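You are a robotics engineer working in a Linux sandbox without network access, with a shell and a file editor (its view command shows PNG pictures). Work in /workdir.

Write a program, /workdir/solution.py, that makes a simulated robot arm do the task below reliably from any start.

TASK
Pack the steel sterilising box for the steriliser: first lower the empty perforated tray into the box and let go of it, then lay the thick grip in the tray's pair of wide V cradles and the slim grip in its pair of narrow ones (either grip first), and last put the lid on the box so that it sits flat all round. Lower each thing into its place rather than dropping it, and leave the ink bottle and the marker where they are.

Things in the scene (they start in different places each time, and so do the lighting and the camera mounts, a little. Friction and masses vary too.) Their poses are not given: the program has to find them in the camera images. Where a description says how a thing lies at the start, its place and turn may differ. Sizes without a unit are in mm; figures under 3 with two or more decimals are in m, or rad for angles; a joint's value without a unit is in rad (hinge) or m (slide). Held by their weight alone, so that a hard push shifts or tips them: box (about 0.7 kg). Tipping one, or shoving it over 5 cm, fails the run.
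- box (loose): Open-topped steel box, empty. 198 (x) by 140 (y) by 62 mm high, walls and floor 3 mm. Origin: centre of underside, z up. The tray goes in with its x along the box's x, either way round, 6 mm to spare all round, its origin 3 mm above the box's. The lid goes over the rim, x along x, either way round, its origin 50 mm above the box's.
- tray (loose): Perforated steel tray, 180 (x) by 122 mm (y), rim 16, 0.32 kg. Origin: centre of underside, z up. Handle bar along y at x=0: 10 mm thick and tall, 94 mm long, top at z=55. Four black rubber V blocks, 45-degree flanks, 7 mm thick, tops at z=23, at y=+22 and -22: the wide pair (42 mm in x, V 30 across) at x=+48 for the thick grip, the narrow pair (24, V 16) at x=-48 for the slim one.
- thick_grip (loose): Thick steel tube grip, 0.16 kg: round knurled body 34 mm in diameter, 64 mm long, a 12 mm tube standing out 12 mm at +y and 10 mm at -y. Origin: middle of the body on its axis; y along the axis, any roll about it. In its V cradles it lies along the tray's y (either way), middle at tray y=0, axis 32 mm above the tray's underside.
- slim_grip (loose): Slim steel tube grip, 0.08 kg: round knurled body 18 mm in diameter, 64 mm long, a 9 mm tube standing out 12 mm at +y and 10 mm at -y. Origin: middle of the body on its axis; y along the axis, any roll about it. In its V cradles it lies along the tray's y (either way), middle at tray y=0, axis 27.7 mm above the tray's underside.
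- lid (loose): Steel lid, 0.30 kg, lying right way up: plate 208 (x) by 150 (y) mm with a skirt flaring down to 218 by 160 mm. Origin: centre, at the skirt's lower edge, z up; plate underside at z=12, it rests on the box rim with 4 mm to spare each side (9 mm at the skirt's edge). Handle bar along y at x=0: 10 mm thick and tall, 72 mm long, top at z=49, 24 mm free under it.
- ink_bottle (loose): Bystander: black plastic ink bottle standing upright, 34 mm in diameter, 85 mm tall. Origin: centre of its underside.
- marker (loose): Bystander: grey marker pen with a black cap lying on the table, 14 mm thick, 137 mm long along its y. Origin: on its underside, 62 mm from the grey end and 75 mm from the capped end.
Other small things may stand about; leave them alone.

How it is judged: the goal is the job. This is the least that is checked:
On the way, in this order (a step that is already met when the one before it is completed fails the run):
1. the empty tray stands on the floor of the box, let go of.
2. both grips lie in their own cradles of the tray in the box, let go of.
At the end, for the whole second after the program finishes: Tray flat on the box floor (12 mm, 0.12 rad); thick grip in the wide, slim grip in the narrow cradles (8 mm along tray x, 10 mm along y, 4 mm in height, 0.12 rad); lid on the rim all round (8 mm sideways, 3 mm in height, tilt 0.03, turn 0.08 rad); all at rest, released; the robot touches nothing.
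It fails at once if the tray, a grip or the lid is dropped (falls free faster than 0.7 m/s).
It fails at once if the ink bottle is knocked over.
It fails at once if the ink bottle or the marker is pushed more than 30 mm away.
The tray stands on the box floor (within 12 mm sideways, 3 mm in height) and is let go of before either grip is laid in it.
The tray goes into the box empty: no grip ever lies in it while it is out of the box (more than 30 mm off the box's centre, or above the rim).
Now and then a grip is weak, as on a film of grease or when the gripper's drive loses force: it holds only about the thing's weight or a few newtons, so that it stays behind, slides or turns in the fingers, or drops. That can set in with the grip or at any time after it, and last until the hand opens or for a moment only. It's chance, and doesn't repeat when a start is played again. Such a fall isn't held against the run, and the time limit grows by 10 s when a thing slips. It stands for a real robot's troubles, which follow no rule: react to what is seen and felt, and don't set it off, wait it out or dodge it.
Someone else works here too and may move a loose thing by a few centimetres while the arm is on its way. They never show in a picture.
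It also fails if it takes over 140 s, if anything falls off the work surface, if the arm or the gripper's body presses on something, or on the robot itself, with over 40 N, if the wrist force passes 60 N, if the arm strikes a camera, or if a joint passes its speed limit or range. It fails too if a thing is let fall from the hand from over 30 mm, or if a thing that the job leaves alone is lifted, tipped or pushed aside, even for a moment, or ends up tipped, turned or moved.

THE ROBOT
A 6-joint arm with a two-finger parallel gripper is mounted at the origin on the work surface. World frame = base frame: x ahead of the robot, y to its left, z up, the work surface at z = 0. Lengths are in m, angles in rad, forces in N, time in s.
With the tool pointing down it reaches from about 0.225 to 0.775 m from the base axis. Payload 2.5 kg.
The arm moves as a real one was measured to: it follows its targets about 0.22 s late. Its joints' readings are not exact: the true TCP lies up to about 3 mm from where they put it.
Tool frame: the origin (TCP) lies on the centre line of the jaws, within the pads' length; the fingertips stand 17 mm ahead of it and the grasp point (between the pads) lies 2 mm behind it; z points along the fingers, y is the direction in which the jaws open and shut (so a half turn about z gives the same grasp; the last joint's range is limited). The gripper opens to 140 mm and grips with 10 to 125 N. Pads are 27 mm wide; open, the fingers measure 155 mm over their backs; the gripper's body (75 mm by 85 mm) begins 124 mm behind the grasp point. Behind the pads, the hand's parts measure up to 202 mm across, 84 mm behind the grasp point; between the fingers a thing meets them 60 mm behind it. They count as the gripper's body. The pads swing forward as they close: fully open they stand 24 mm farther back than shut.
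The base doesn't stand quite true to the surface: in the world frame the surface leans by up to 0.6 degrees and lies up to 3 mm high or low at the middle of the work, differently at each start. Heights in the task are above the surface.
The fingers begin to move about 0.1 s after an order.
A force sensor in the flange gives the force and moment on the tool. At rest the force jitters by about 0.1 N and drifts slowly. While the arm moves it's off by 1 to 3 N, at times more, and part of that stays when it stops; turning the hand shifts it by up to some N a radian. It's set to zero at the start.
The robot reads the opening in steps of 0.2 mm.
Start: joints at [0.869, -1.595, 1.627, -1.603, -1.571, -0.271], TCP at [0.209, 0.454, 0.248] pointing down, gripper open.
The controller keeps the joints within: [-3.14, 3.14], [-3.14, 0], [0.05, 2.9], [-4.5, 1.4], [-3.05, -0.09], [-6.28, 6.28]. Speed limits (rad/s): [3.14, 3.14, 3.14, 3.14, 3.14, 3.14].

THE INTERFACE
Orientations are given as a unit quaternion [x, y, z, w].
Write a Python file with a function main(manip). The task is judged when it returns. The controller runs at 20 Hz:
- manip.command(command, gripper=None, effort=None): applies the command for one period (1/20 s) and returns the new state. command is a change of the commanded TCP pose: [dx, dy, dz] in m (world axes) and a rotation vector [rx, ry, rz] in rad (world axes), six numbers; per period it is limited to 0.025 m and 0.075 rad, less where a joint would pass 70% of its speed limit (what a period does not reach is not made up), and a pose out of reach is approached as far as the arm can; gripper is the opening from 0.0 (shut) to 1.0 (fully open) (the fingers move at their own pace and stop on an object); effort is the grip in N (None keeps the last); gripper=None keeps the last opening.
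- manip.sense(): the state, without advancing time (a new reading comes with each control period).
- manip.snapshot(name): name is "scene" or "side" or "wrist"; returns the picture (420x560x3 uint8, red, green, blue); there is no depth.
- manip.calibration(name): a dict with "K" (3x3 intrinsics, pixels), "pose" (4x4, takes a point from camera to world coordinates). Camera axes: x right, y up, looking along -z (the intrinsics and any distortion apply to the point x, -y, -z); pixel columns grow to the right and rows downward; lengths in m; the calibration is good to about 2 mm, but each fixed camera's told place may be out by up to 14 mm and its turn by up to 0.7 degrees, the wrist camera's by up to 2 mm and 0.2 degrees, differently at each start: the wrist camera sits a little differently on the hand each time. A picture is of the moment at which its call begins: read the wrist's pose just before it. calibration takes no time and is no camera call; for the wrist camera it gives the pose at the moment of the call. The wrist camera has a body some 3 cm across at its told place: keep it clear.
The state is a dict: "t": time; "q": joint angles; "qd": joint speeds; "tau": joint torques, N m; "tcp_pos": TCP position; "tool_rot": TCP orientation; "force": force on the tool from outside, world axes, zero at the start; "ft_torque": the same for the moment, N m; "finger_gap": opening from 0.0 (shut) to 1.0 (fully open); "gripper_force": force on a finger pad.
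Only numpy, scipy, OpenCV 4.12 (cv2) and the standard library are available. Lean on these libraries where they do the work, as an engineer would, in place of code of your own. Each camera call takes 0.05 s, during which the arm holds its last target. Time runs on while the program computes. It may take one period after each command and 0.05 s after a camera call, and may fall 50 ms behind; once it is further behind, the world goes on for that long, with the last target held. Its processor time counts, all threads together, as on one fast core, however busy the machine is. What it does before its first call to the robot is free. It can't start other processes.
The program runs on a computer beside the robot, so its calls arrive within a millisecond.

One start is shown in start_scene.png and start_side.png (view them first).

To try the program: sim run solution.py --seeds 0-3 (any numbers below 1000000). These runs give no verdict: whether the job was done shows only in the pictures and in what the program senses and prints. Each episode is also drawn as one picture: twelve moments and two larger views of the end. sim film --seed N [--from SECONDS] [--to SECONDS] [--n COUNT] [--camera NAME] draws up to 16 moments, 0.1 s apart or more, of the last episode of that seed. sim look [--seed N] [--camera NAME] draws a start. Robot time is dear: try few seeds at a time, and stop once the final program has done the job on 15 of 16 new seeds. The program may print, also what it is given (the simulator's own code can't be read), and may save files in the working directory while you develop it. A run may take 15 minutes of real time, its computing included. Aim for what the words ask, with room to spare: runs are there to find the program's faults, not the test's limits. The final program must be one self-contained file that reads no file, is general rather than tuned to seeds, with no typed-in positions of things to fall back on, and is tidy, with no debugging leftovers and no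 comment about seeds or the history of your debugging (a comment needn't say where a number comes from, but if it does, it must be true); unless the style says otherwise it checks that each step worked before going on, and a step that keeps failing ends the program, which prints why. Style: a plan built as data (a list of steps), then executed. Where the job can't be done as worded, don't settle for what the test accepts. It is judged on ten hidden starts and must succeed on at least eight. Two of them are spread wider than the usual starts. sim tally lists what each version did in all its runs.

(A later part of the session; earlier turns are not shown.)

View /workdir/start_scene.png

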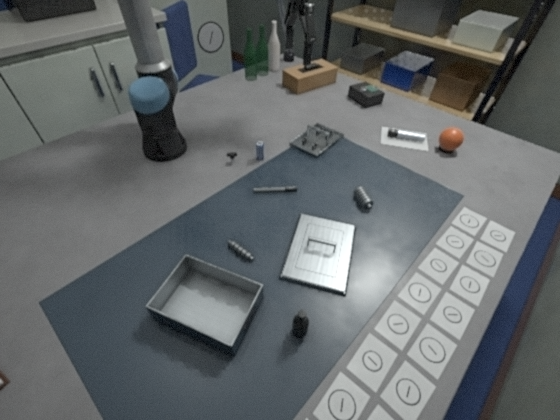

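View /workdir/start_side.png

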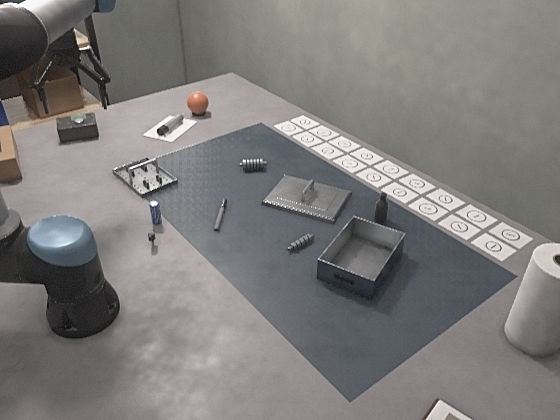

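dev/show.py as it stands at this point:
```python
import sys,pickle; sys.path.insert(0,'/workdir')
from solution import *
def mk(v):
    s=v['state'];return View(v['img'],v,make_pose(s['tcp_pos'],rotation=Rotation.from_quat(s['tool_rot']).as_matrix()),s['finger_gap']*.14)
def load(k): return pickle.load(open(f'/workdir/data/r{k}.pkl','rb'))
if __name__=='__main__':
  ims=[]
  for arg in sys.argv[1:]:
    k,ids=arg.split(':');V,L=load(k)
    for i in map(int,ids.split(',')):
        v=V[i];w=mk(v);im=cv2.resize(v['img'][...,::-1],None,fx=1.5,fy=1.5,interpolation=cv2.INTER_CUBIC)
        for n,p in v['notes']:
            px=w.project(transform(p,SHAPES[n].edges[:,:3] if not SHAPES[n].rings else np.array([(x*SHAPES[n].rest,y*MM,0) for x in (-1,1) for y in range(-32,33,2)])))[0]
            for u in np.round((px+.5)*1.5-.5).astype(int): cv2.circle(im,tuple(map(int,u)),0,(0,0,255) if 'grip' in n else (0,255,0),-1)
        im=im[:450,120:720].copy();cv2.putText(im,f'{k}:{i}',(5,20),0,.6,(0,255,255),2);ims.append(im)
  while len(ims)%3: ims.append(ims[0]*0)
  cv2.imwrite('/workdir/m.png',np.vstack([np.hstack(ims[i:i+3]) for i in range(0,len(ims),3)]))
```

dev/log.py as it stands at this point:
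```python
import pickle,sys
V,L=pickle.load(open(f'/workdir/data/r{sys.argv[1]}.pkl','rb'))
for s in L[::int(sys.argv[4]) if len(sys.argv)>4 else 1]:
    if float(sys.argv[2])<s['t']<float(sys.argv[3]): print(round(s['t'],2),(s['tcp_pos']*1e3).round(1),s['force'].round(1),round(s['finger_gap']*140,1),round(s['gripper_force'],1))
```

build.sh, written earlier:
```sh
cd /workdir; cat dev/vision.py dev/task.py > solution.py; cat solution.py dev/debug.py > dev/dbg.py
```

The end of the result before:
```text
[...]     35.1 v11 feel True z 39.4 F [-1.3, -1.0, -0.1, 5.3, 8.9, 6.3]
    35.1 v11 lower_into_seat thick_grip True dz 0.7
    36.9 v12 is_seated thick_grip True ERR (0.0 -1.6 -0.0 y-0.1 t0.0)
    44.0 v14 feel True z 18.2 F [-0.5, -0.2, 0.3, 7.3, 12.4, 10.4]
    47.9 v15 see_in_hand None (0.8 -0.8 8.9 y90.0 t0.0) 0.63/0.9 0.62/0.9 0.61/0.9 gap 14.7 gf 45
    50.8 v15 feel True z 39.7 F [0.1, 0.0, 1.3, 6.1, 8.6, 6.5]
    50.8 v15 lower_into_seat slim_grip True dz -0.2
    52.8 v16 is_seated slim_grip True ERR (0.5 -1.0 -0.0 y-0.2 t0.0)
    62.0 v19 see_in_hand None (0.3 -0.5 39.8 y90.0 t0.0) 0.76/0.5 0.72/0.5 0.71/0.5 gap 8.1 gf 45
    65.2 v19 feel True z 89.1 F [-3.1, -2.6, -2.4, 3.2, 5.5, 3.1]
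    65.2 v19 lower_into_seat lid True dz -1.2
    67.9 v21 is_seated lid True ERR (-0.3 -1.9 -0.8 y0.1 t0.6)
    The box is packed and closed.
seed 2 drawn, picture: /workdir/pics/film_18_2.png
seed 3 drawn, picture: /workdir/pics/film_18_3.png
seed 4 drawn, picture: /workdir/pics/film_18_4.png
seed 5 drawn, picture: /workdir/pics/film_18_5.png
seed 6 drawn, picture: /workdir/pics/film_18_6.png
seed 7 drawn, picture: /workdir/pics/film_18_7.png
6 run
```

```bash
cd /workdir; sed -i 's/lean=0.06,/lean=0.07,/' dev/task.py
cat > dev/inject.py <<'E'

_cmd=_M.command; _D={}
def _command(s,c,**k):
    t=_LOG[-1]['t'] if _LOG else 0
    if 'at' in _D and t>=_D['at']:
        _D['n']=_D.get('n',0)+1
        if _D['n']==1: k=dict(gripper=_LOG[-1]['finger_gap']+.07);print('%.1f INJECT'%t,(_LOG[-1]['tcp_pos']*1e3).round())
        if _D['n']==4: k=dict(gripper=0.);del _D['at'],_D['n']
    return _cmd(s,c,**k)
_M.command=_command
_place=Job.place
def _pl(self,step):
    if 'rng' not in _D:
        _D['rng']=r=np.random.default_rng(int(abs(self.arm.manip.calibration('scene')['pose'][0,3])*1e6))
        _D['todo']={r.choice(['tray','lid']),r.choice(['thick_grip','slim_grip'])}
    if step.thing in _D['todo']:
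        _D['todo'].remove(step.thing);_D['at']=_LOG[-1]['t']+_D['rng'].uniform(1.5,5.0)
    return _place(self,step)
Job.place=_pl
E
echo 'cat dev/dbg.py dev/inject.py > dev/drop.py' >> dev/build.sh; sh dev/build.sh; sim run dev/drop.py --seeds 8-13 > run2.txt; grep -vE 'feel |locate.*True|see_in|seat .*True|seated.*True' run2.txt | cut -c1-220
```

```text
seed 8: ran (64.67 s, 1.92 s of it while the program computed)
  peaks (forces smoothed over 0.04 s; joint_speed as a share of its limit): {'wrist_N': 7.94, 'joint_speed': 0.37}; upsets: ['tray was moved 16 mm at 10.0 s']
  printed:
    key 20447
    6.0 v4 survey box(631.7 47.1 1.7 y20.1 t0.0) tray(558.0 -431.0 2.1 y-53.5 t0.0) lid(498.2 394.4 1.9 y100.0 t0.0) thick_grip(473.4 -120.2 19.2 y8.8 t0.0) slim_grip(427.0 68.3 11.2 y41.1 t0.0) marker(655.9 -205.9 8.7 y
    31.8 INJECT [700.  -4. 170.]
    put the thick_grip in place: it slipped out of the fingers
    34.7 v14 hunt thick_grip (679.1 53.4 36.7 y21.7 t11.5) 1.21/2.0 1.21/2.0 1.21/2.0
    36.1 v15 is_seated thick_grip False ERR (0.1 -12.2 0.7 y0.5 t11.5)
    put the thick_grip in place: the fingers did not close on it
    43.4 v17 is_seated thick_grip False ERR (0.3 -11.7 0.7 y0.1 t11.5)
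    put the thick_grip in place: the fingers did not close on it
    50.6 v19 is_seated thick_grip False ERR (0.3 -11.5 0.9 y-0.1 t11.5)
    put the thick_grip in place: the fingers did not close on it
    57.7 v21 is_seated thick_grip False ERR (0.4 -11.1 0.8 y-0.4 t11.5)
    put the thick_grip in place: the fingers did not close on it
    Stopped: could not put the thick_grip in place in 5 attempts.
seed 9: ran (98.55 s, 3.25 s of it while the program computed)
  peaks (forces smoothed over 0.04 s; joint_speed as a share of its limit): {'wrist_N': 28.42, 'joint_speed': 0.51}; upsets: ['tray was moved 22 mm at 10.0 s']
  printed:
    key 87350
    6.1 v4 survey box(507.2 -410.3 0.5 y19.6 t0.0) tray(556.4 266.2 -2.8 y173.0 t0.0) lid(686.0 22.2 -2.0 y89.5 t0.0) thick_grip(598.8 -140.5 16.0 y97.2 t0.0) slim_grip(682.1 218.9 6.0 y169.1 t0.0) marker(465.2 135.7 5.0
    18.9 INJECT [ 468. -273.  268.]
    put the tray in place: it slipped out of the fingers
    21.2 v9 hunt tray (445.3 -289.1 2.2 y-161.3 t0.0) 0.92/2.0 0.92/2.0 0.92/2.0
    put the thick_grip in place: it slipped out of the fingers
    44.1 v17 hunt thick_grip (597.9 -143.5 21.4 y-81.3 t0.0) 0.88/2.0 0.88/2.0 0.88/2.0
    68.4 INJECT [ 535. -303.  168.]
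    put the slim_grip in place: it slipped out of the fingers
    70.8 v25 hunt slim_grip (491.8 -262.4 13.3 y-154.1 t0.0) 0.93/2.0 0.93/2.0 0.93/2.0
    The box is packed and closed.
seed 10: ran (114.7 s, 2.65 s of it while the program computed)
  peaks (forces smoothed over 0.04 s; joint_speed as a share of its limit): {'wrist_N': 31.71, 'joint_speed': 0.65}
  printed:
    key 87892
    6.0 v4 survey box(361.9 -234.3 1.7 y156.3 t0.0) tray(535.1 283.7 2.8 y-109.1 t0.0) lid(656.7 -27.5 1.4 y14.9 t0.0) thick_grip(455.1 136.8 19.6 y14.3 t0.0) slim_grip(658.8 -261.9 9.6 y83.0 t0.0) marker(693.2 235.4 9.1
    49.8 INJECT [ 314. -216.   66.]
    50.5 v15 lower_into_seat slim_grip False dz 14.5
    53.6 v16 lower_into_seat slim_grip False dz 14.5
    63.4 v18 hunt slim_grip (658.0 -261.8 12.9 y-98.0 t0.0) 0.84/2.0 0.84/2.0 0.83/2.0
    put the slim_grip in place: it does not sit in its place
    88.1 INJECT [ 315. -340.  256.]
    put the lid in place: it slipped out of the fingers
    90.7 v28 hunt lid (361.0 -224.1 -13.4 y-23.6 t16.8) 0.60/2.0 0.59/2.0 0.58/2.0
    93.5 v30 is_seated lid False ERR (15.2 -10.9 -64.9 y0.2 t0.9)
    put the lid in place: it does not lie still
    102.3 v36 is_seated lid False ERR (13.8 -10.7 -67.8 y0.2 t0.6)
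    103.5 v37 locate lid False (349.6 -220.7 -15.5 y156.6 t0.6) 0.47/0.5 0.34/0.7 0.32/0.6
    put the lid in place: it is no longer under the hand
    105.8 v39 is_seated lid False ERR (14.0 -11.3 -67.4 y0.1 t1.2)
    106.9 v40 locate lid False (349.7 -220.1 -15.1 y156.5 t1.2) 0.45/0.5 0.34/0.5 0.33/0.7
    put the lid in place: it is no longer under the hand
    109.2 v42 is_seated lid False ERR (14.1 -11.5 -67.6 y0.1 t1.5)
    put the lid in place: the fingers were stopped short of it
    Stopped: could not put the lid in place in 5 attempts.
seed 11: ran (100.51 s, 4.96 s of it while the program computed)
  peaks (forces smoothed over 0.04 s; joint_speed as a share of its limit): {'wrist_N': 20.8, 'joint_speed': 0.49}
  printed:
    key 71025
    6.0 v4 survey box(339.7 -677.0 1.3 y11.8 t0.0) tray(393.9 -404.8 0.4 y-93.1 t0.0) lid(342.9 285.9 -1.8 y10.4 t0.0) thick_grip(617.6 271.6 15.2 y46.4 t0.0) slim_grip(631.5 -328.0 9.1 y123.5 t0.0) marker(404.7 -114.2 6
    14.5 INJECT [ 325. -499.  240.]
    put the tray in place: it slipped out of the fingers
    16.7 v8 hunt tray (303.8 -539.1 -2.0 y-168.1 t0.0) 0.94/2.0 0.94/2.0 0.94/2.0
    28.2 v13 locate box False (336.7 -718.5 1.3 y-167.8 t0.0) 0.48/1.0 0.43/0.7 0.36/1.0
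    28.2 v13 lower_into_seat tray False dz 223.7
    28.7 v14 locate box False (336.7 -718.5 1.3 y-167.8 t0.0) 0.49/0.7 0.48/1.0 0.37/1.0
    29.3 v15 locate box False (336.7 -718.5 1.3 y-167.8 t0.0) 0.49/0.7 0.48/1.0 0.37/1.0
    29.8 v16 locate box False (336.7 -718.5 1.3 y-167.8 t0.0) 0.49/0.7 0.48/1.0 0.35/1.0
    29.8 v16 lower_into_seat tray False dz 223.7
    39.0 v18 hunt tray (303.1 -539.4 -1.8 y-168.1 t0.0) 0.93/2.0 0.93/2.0 0.93/2.0
    put the tray in place: it does not sit in its place
    46.6 v22 locate box False (336.7 -718.5 1.3 y-167.8 t0.0) 0.49/1.0 0.44/0.7 0.41/1.0
    47.1 v23 locate box False (336.7 -718.5 1.3 y-167.8 t0.0) 0.49/0.7 0.49/1.0 0.37/1.0
    47.7 v24 locate box False (336.7 -718.5 1.3 y-167.8 t0.0) 0.48/1.0 0.45/0.7 0.39/1.0
    47.7 v24 lower_into_seat tray False dz 223.7
    48.2 v25 locate box False (336.7 -718.5 1.3 y-167.8 t0.0) 0.48/1.0 0.44/0.7 0.37/1.0
    48.8 v26 locate box False (336.7 -718.5 1.3 y-167.8 t0.0) 0.49/0.7 0.48/1.0 0.37/1.0
    49.3 v27 locate box False (336.7 -718.5 1.3 y-167.8 t0.0) 0.49/0.7 0.48/1.0 0.37/1.0
    49.3 v27 lower_into_seat tray False dz 223.7
    58.5 v29 hunt tray (302.2 -540.0 -1.8 y-168.0 t0.0) 0.93/2.0 0.93/2.0 0.93/2.0
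    put the tray in place: it does not sit in its place
    66.1 v33 locate box False (336.7 -718.5 1.3 y-167.8 t0.0) 0.49/1.0 0.43/1.0 0.29/0.7
    66.6 v34 locate box False (336.7 -718.5 1.3 y-167.8 t0.0) 0.48/1.0 0.39/1.0 0.26/0.6
    67.2 v35 locate box False (336.7 -718.5 1.3 y-167.8 t0.0) 0.48/1.0 0.44/0.7 0.38/1.0
    67.2 v35 lower_into_seat tray False dz 223.7
    67.7 v36 locate box False (336.7 -718.5 1.3 y-167.8 t0.0) 0.49/0.7 0.48/1.0 0.37/1.0
    68.3 v37 locate box False (336.7 -718.5 1.3 y-167.8 t0.0) 0.59/0.7 0.49/0.7 0.48/1.0
    68.8 v38 locate box False (336.7 -718.5 1.3 y-167.8 t0.0) 0.48/1.0 0.44/0.7 0.38/1.0
    68.8 v38 lower_into_seat tray False dz 223.8
    78.0 v40 hunt tray (301.4 -540.5 -1.9 y-168.0 t0.0) 0.94/2.0 0.94/2.0 0.94/2.0
    put the tray in place: it does not sit in its place
    85.5 v44 locate box False (336.7 -718.5 1.3 y-167.8 t0.0) 0.49/1.0 0.44/1.0 0.37/0.7
    86.1 v45 locate box False (336.7 -718.5 1.3 y-167.8 t0.0) 0.49/0.7 0.48/1.0 0.39/1.0
    86.6 v46 locate box False (336.7 -718.5 1.3 y-167.8 t0.0) 0.49/0.7 0.48/1.0 0.39/1.0
    86.6 v46 lower_into_seat tray False dz 223.7
    87.2 v47 locate box False (336.7 -718.5 1.3 y-167.8 t0.0) 0.49/0.7 0.48/1.0 0.39/1.0
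    87.7 v48 locate box False (336.7 -718.5 1.3 y-167.8 t0.0) 0.48/1.0 0.45/0.7 0.38/1.0
    88.3 v49 locate box False (336.7 -718.5 1.3 y-167.8 t0.0) 0.49/0.7 0.48/1.0 0.37/1.0
    88.3 v49 lower_into_seat tray False dz 223.7
    97.4 v51 hunt tray (300.6 -541.0 -1.9 y-167.9 t0.0) 0.94/2.0 0.94/2.0 0.94/2.0
    put the tray in place: it does not sit in its place
    Stopped: could not put the tray in place in 5 attempts.
seed 12: ran (91.6 s, 2.45 s of it while the program computed)
  peaks (forces smoothed over 0.04 s; joint_speed as a share of its limit): {'wrist_N': 21.66, 'joint_speed': 0.48}
  printed:
    key 80933
    6.1 v4 survey box(424.4 -249.9 3.6 y158.4 t0.0) tray(481.2 307.5 2.1 y-92.4 t0.0) lid(557.0 -45.5 3.1 y24.1 t0.0) thick_grip(627.2 156.4 19.6 y151.6 t0.0) slim_grip(535.8 116.5 11.6 y5.8 t0.0) marker(317.0 -59.1 10.0
    16.6 INJECT [407. 179. 179.]
    put the tray in place: it slipped out of the fingers
    19.2 v8 hunt tray (404.4 137.4 1.6 y-71.8 t0.0) 0.95/2.0 0.95/2.0 0.95/2.0
    42.5 INJECT [680.  57. 140.]
    put the thick_grip in place: it slipped out of the fingers
    45.1 v16 hunt thick_grip (796.1 -50.4 23.0 y-26.7 t0.0) 0.57/2.0 0.57/2.0 0.57/2.0
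    The box is packed and closed.
seed 13: ran (110.41 s, 5.01 s of it while the program computed)
  peaks (forces smoothed over 0.04 s; joint_speed as a share of its limit): {'wrist_N': 13.82, 'joint_speed': 0.34}; upsets: ['tray was moved 32 mm at 9.7 s']
  printed:
    key 4535
    6.0 v4 survey box(341.1 -679.4 4.1 y12.0 t0.0) tray(475.1 357.3 2.6 y46.8 t0.0) lid(632.4 -33.2 2.7 y28.0 t0.0) thick_grip(434.5 -199.8 20.3 y28.6 t0.0) slim_grip(602.4 291.2 11.4 y23.5 t0.0) marker(673.1 -229.9 9.9 
    17.1 INJECT [505. 280. 162.]
    put the tray in place: it slipped out of the fingers
    19.8 v9 hunt tray (519.2 246.6 12.2 y46.3 t5.4) 0.96/2.0 0.96/2.0 0.96/2.0
    38.7 v14 locate tray False (344.8 -711.5 7.1 y-167.8 t0.0) 0.41/1.0 0.41/1.0 0.35/1.0
    41.0 v16 hunt tray (345.0 -711.1 0.4 y11.9 t0.0) 0.59/2.0 0.59/2.0 0.59/2.0
    42.7 v17 is_seated tray False ERR (4.4 8.9 -8.8 y0.2 t0.8)
    put the tray in place: it does not sit in its place
    43.3 v18 is_seated tray False ERR (4.4 8.9 -10.1 y0.1 t1.7)
    56.3 v21 locate tray False (338.4 -713.5 11.3 y-168.0 t0.0) 0.39/1.0 0.36/1.0 0.31/1.0
    58.6 v23 hunt tray (337.8 -712.7 1.7 y11.6 t0.0) 0.60/2.0 0.60/2.0 0.60/2.0
    60.2 v24 is_seated tray False ERR (-1.7 8.4 -10.5 y-0.2 t0.9)
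    put the tray in place: it does not sit in its place
    60.9 v25 is_seated tray False ERR (-1.8 8.6 -10.7 y-0.2 t1.6)
    73.9 v28 locate tray False (344.1 -711.9 12.0 y-167.9 t0.0) 0.43/1.0 0.42/1.0 0.28/1.0
    76.2 v30 hunt tray (343.7 -711.2 1.3 y11.6 t0.0) 0.59/2.0 0.59/2.0 0.59/2.0
    77.9 v31 is_seated tray False ERR (3.3 2.7 -10.9 y-0.2 t0.8)
    put the tray in place: it does not sit in its place
    78.5 v32 is_seated tray False ERR (3.2 3.1 -10.6 y-0.3 t1.4)
    89.9 v34 lower_into_seat tray False dz -10.0
    97.6 v35 lower_into_seat tray False dz -10.0
    107.3 v37 hunt tray (343.0 -711.7 1.9 y11.9 t0.0) 0.61/2.0 0.61/2.0 0.61/2.0
    109.0 v38 is_seated tray False ERR (2.8 2.5 -11.0 y0.1 t1.1)
    put the tray in place: it does not sit in its place
    Stopped: could not put the tray in place in 5 attempts.
seed 8 drawn, picture: /workdir/pics/film_24_8.png
seed 9 drawn, picture: /workdir/pics/film_24_9.png
seed 10 drawn, picture: /workdir/pics/film_24_10.png
seed 11 drawn, picture: /workdir/pics/film_24_11.png
seed 12 drawn, picture: /workdir/pics/film_24_12.png
seed 13 drawn, picture: /workdir/pics/film_24_13.png
6 run
```

```bash
cd /workdir; python3 dev/show.py 20447:14,16,17 87892:15,16,27,28,30 4535:14; grep -A45 'seed 8:' run2.txt | tail -22; python3 dev/log.py 20447 41.0 42.6
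cat > dev/t5.py <<'E'
from show import *
import glob
for f in sorted(glob.glob('data/r*.pkl')):
    V,L=pickle.load(open(f,'rb'));vs=[mk(v) for v in V[:5]]
    g=Grid.around((.47,0),.37,.68)
    for n in ('box','lid'):
        print(f,n,' | '.join('%.0f %.0f %.1f s%.2f n%.1f'%(*(x.pose[:3,3]*1e3),x.score,x.seen) for x in [fit(SHAPES[n],vs,p,.008) for p in search(SHAPES[n],vs,g,0,6)]))
E
python3 dev/t5.py
```

View /workdir/m.png

```text
    34.7 v14 hunt thick_grip (679.1 53.4 36.7 y21.7 t11.5) 1.21/2.0 1.21/2.0 1.21/2.0
    36.1 v15 locate thick_grip True (679.1 53.1 36.8 y22.1 t11.5) 1.17/1.0 0.92/1.0 0.91/1.0
    36.1 v15 locate tray True (629.8 46.7 4.1 y21.6 t0.0) 0.83/1.0 0.83/1.0 0.44/1.0
    36.1 v15 is_seated thick_grip False ERR (0.1 -12.2 0.7 y0.5 t11.5)
    37.2 v16 locate thick_grip True (679.6 53.9 36.6 y21.4 t11.5) 1.08/1.0 0.87/1.0 0.83/1.0
    39.2 v16 feel False z 47.4 F [0.2, 0.1, 0.4, 0.6, 0.2, 0.3]
    41.1 v16 feel False z 40.0 F [0.2, 0.2, 0.2, 0.1, 0.4, 0.2]
    put the thick_grip in place: the fingers did not close on it
    43.4 v17 locate thick_grip True (678.3 53.4 36.6 y21.6 t11.5) 1.15/1.0 0.83/1.0 0.82/1.0
    43.4 v17 locate tray True (629.0 46.5 3.9 y21.5 t0.0) 0.81/1.0 0.81/1.0 0.33/1.0
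    43.4 v17 is_seated thick_grip False ERR (0.3 -11.7 0.7 y0.1 t11.5)
    44.5 v18 locate thick_grip True (678.7 54.0 36.5 y21.5 t11.5) 1.09/1.0 0.83/1.0 0.79/1.0
    46.5 v18 feel False z 47.2 F [-0.5, -0.6, -0.4, -0.1, -0.2, -0.1]
    48.4 v18 feel False z 39.9 F [0.5, 0.3, 0.1, -0.1, 0.2, -0.0]
    put the thick_grip in place: the fingers did not close on it
    50.6 v19 locate thick_grip True (677.4 53.3 36.6 y21.3 t11.5) 1.10/1.0 0.76/1.0 0.75/1.0
    50.6 v19 locate tray True (628.3 46.3 3.7 y21.4 t0.0) 0.72/1.0 0.72/1.0 0.32/1.0
    50.6 v19 is_seated thick_grip False ERR (0.3 -11.5 0.9 y-0.1 t11.5)
    51.7 v20 locate thick_grip True (677.8 54.0 36.5 y21.0 t11.5) 1.08/1.0 0.80/1.0 0.78/1.0
    53.7 v20 feel False z 47.0 F [0.5, -0.0, -0.1, -0.1, -0.0, -0.0]
    55.6 v20 feel False z 39.8 F [0.5, 0.6, 0.4, 0.4, 0.2, 0.3]
    put the thick_grip in place: the fingers did not close on it
41.02 [679.6  53.8  40.2] [ 6.  -0.7  0.1] 56.0 0.0
41.07 [679.6  53.8  40.1] [ 5.9 -0.6  0.4] 56.0 0.0
41.12 [679.6  53.8  40.1] [ 5.8 -0.7  0.2] 56.0 0.0
41.17 [679.6  53.8  40. ] [ 5.7 -0.8  0.4] 56.0 0.0
41.22 [679.6  53.8  40. ] [ 5.7 -0.9  0.2] 56.0 0.0
41.27 [679.6  53.8  40. ] [ 5.8 -0.7  0.1] 46.0 0.0
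41.32 [679.8  53.8  40.4] [ 6.9 -0.2  3.3] 37.5 44.1
41.37 [679.9  53.8  40.4] [ 5.5 -0.5  4. ] 37.4 44.0
41.42 [679.9  53.8  40.4] [ 5.5 -0.6  3.8] 37.4 44.0
41.47 [679.9  53.8  40.4] [ 5.6 -0.2  3.8] 37.4 44.0
41.52 [679.6  53.8  40.1] [ 5.5 -0.3 -0.5] 47.3 0.0
41.57 [679.6  53.8  40. ] [ 5.6 -0.4 -0.2] 55.5 0.0
41.62 [679.6  53.8  40. ] [ 6.  -0.5 -0.3] 56.0 0.0
41.67 [679.6  53.8  40. ] [ 5.6 -0.2 -0.2] 56.0 0.0
41.72 [679.6  53.8  40. ] [ 5.7 -0.5 -0.5] 56.0 0.0
41.77 [679.5  53.9  40.1] [ 5.5  0.1 -0.5] 56.0 0.0
41.82 [679.5  53.9  41. ] [ 5.7 -0.7 -1.3] 56.0 0.0
41.87 [679.4  53.9  43.4] [ 5.7 -0.7 -1.6] 56.0 0.0
41.92 [679.3  53.9  48.1] [ 5.9 -1.4 -1.7] 56.0 0.0
41.97 [679.4  53.8  55.1] [ 6.2 -0.8 -1.4] 56.0 0.0
42.02 [679.6  53.8  64.2] [ 6.3 -0.2 -2.2] 56.0 0.0
42.07 [679.9  53.8  74.9] [ 5.1 -1.  -1.1] 56.0 0.0
42.12 [680.2  53.8  86.4] [ 4.9 -0.7 -1.1] 56.0 0.0
42.17 [680.4  53.8  97.8] [ 5.6 -0.6 -0.1] 56.0 0.0
42.22 [680.5  53.7 108.2] [ 5.2 -1.   1.2] 56.0 0.0
42.27 [680.5  53.7 116.6] [ 5.7 -0.6  0.3] 56.0 0.0
42.32 [680.5  53.6 122.8] [ 5.8 -0.8  0.2] 65.9 0.0
42.37 [680.7  53.2 127.7] [ 5.1 -0.4  0.1] 78.4 0.0
42.42 [681.5  52.  132.2] [ 5.4  0.  -0.7] 90.8 0.0
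42.47 [683.   49.3 137.3] [ 6.2 -0.  -0.5] 103.4 0.0
42.52 [684.8  45.  143.6] [ 5.5  0.2 -0.4] 115.9 0.0
42.57 [686.6  39.  151. ] [ 5.8 -0.3 -0.8] 128.3 0.0
data/r20447.pkl box 632 47 1.1 s0.91 n3.2 | 497 384 -15.1 s0.43 n2.7 | 495 396 -7.4 s0.42 n2.6 | 610 39 1.3 s0.60 n3.1 | 625 66 -1.4 s0.38 n3.1 | 341 -677 5.0 s0.75 n1.0
data/r20447.pkl lid 498 394 1.7 s0.80 n2.8 | 493 424 2.3 s0.52 n2.7 | 642 53 7.3 s0.28 n3.4 | 503 364 2.9 s0.51 n2.9 | 472 390 1.4 s0.45 n2.6 | 556 -451 1.6 s0.48 n2.4
data/r4535.pkl box 543 -392 1.2 s0.71 n2.7 | 518 -385 1.3 s0.53 n2.8 | 552 -395 1.2 s0.56 n2.7 | 341 -679 3.6 s0.74 n1.0 | 507 -412 1.0 s0.33 n2.6 | 579 -403 1.2 s0.53 n2.3
data/r4535.pkl lid 632 -33 2.4 s0.58 n3.4 | 605 -47 2.8 s0.40 n3.4 | 560 -386 -0.3 s0.24 n2.9 | 620 -9 1.9 s0.32 n3.4 | 658 -19 2.8 s0.37 n3.4 | 554 -410 -1.1 s0.27 n2.9
data/r69427.pkl box 554 -437 0.2 s0.80 n2.1 | 535 -431 0.5 s0.58 n2.5 | 515 -424 0.6 s0.47 n2.6 | 574 -444 0.5 s0.61 n1.9 | 343 -676 0.6 s0.73 n1.0 | 645 111 -13.3 s0.23 n3.3
data/r69427.pkl lid 649 116 2.9 s0.64 n3.5 | 642 128 0.1 s0.39 n3.6 | 626 101 4.9 s0.41 n3.6 | 666 90 2.4 s0.40 n3.4 | 567 -436 9.4 s0.31 n2.4 | 671 131 4.0 s0.38 n3.4
data/r71025.pkl box 609 98 -4.9 s0.66 n3.3 | 349 279 -7.2 s0.44 n2.1 | 346 295 -8.3 s0.42 n2.0 | 396 -389 11.0 s0.24 n2.2 | 599 105 -5.5 s0.62 n3.3 | 340 -677 3.6 s0.74 n1.0
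data/r71025.pkl lid 343 286 -3.5 s0.64 n2.1 | 380 -410 -4.5 s0.38 n2.3 | 406 -411 -3.4 s0.32 n2.5 | 381 -391 -4.8 s0.35 n2.4 | 606 98 6.6 s0.23 n3.5 | 359 289 -3.8 s0.35 n2.2
data/r80445.pkl box 494 -360 2.4 s0.79 n2.7 | 475 -347 2.2 s0.58 n2.7 | 523 -379 2.2 s0.49 n2.8 | 342 -677 1.3 s0.75 n1.0 | 609 -98 -7.0 s0.34 n3.1 | 479 -384 3.0 s0.28 n2.6
data/r80445.pkl lid 609 -94 4.0 s0.70 n3.5 | 511 -356 5.3 s0.31 n3.0 | 500 -374 3.6 s0.34 n2.9 | 625 -121 2.6 s0.46 n3.4 | 462 401 -2.6 s0.34 n2.6 | 594 -67 2.2 s0.42 n3.5
data/r80933.pkl box 424 -250 3.9 s0.89 n2.4 | 406 -243 3.6 s0.55 n2.3 | 443 -258 3.9 s0.54 n2.4 | 343 -678 6.8 s0.72 n1.0 | 438 -216 3.5 s0.31 n2.6 | 557 -43 -1.7 s0.35 n2.9
data/r80933.pkl lid 557 -45 4.1 s0.68 n3.1 | 422 -251 11.7 s0.31 n2.4 | 529 -58 4.5 s0.45 n3.0 | 546 -21 4.2 s0.35 n3.0 | 585 -33 4.3 s0.42 n3.3 | 568 -70 3.9 s0.40 n3.2
data/r87350.pkl box 507 -410 2.9 s0.74 n2.6 | 524 -404 5.2 s0.54 n2.6 | 675 19 -11.1 s0.35 n3.3 | 487 -417 5.4 s0.52 n2.5 | 675 35 -11.3 s0.33 n3.2 | 675 7 -10.9 s0.35 n3.3
data/r87350.pkl lid 686 22 -0.8 s0.55 n3.4 | 660 22 -0.6 s0.36 n3.5 | 713 22 -0.7 s0.33 n3.2 | 686 -9 -0.6 s0.27 n3.4 | 686 53 -0.4 s0.31 n3.4 | 504 -416 6.4 s0.22 n2.8
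data/r87892.pkl box 362 -234 2.4 s0.87 n2.1 | 651 -27 -16.7 s0.32 n3.3 | 380 -242 2.1 s0.49 n2.2 | 647 -14 -14.7 s0.33 n3.3 | 343 -677 0.5 s0.71 n1.0 | 349 -264 2.5 s0.36 n2.0
data/r87892.pkl lid 657 -28 1.4 s0.79 n3.3 | 359 -234 21.8 s0.33 n2.1 | 578 253 2.8 s0.35 n3.2 | 642 -31 1.7 s0.49 n3.3 | 686 -20 1.4 s0.50 n3.3 | 650 -2 1.9 s0.41 n3.3
data/r88683.pkl box 432 -373 5.6 s0.82 n2.4 | 407 283 1.5 s0.55 n2.3 | 400 293 1.5 s0.56 n2.3 | 405 -369 5.8 s0.59 n2.3 | 341 -678 5.9 s0.74 n1.0 | 424 259 0.8 s0.45 n2.3
data/r88683.pkl lid 402 286 6.2 s0.64 n2.3 | 438 -363 -4.6 s0.34 n2.7 | 419 261 5.6 s0.35 n2.3 | 433 -387 4.8 s0.30 n2.7 | 380 271 6.1 s0.41 n2.2 | 385 311 5.9 s0.38 n2.2
data/r90593.pkl box 412 -206 -3.8 s0.79 n2.4 | 368 392 -0.3 s0.50 n2.0 | 433 -211 -3.9 s0.50 n2.6 | 382 381 -0.9 s0.37 n2.1 | 392 -201 -3.9 s0.54 n2.2 | 408 -221 -3.5 s0.37 n2.3
data/r90593.pkl lid 372 393 1.8 s0.68 n2.2 | 411 -205 12.7 s0.37 n2.4 | 350 409 1.1 s0.40 n2.0 | 390 418 1.7 s0.47 n2.2 | 364 381 2.1 s0.42 n2.1 | 394 377 0.7 s0.32 n2.3
data/r91841.pkl box 496 407 1.5 s0.93 n2.4 | 471 392 1.7 s0.54 n2.3 | 516 420 1.4 s0.54 n2.5 | 510 384 0.8 s0.33 n2.6 | 343 -676 4.1 s0.62 n1.0 | 521 367 0.3 s0.26 n2.7
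data/r91841.pkl lid 713 -42 0.4 s0.78 n3.1 | 516 406 -5.9 s0.25 n2.8 | 500 427 2.3 s0.32 n2.6 | 685 -55 1.1 s0.50 n3.3 | 740 -28 0.4 s0.51 n2.9 | 701 -18 0.9 s0.42 n3.2
data/r92310.pkl box 480 416 -0.5 s0.92 n2.3 | 482 395 1.2 s0.45 n2.4 | 454 413 -1.1 s0.61 n2.3 | 434 411 -1.2 s0.50 n2.3 | 494 417 -1.0 s0.60 n2.4 | 484 374 0.8 s0.32 n2.4
data/r92310.pkl lid 705 -65 1.1 s0.71 n3.2 | 488 417 6.6 s0.32 n2.5 | 677 -76 1.4 s0.46 n3.3 | 414 -272 1.8 s0.39 n2.4 | 733 -55 1.5 s0.47 n2.9 | 423 -299 -0.6 s0.30 n2.5
data/r95902.pkl box 704 -11 0.3 s0.72 n2.7 | 354 -438 -16.5 s0.45 n2.2 | 374 -424 -11.4 s0.38 n2.3 | 674 6 -0.1 s0.48 n3.1 | 727 -22 -0.1 s0.56 n2.5 | 688 -39 4.2 s0.30 n2.8
data/r95902.pkl lid 357 -441 -1.9 s0.75 n2.3 | 708 -27 -4.4 s0.27 n3.2 | 383 -423 0.4 s0.44 n2.4 | 342 -418 -1.5 s0.48 n2.1 | 332 -458 -1.2 s0.49 n2.1 | 372 -463 -2.6 s0.46 n2.3
data/r99557.pkl box 644 -42 0.7 s0.77 n3.2 | 609 -24 0.2 s0.50 n3.2 | 383 -242 -9.6 s0.37 n2.0 | 660 -51 0.1 s0.53 n3.1 | 650 -28 3.7 s0.35 n3.2 | 405 -236 -2.3 s0.33 n2.1
data/r99557.pkl lid 391 -237 4.5 s0.66 n2.1 | 418 -230 5.2 s0.45 n2.3 | 384 -211 4.2 s0.38 n2.2 | 650 -44 6.4 s0.27 n3.4 | 362 -245 5.0 s0.50 n2.0 | 398 -264 3.3 s0.32 n2.2
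```

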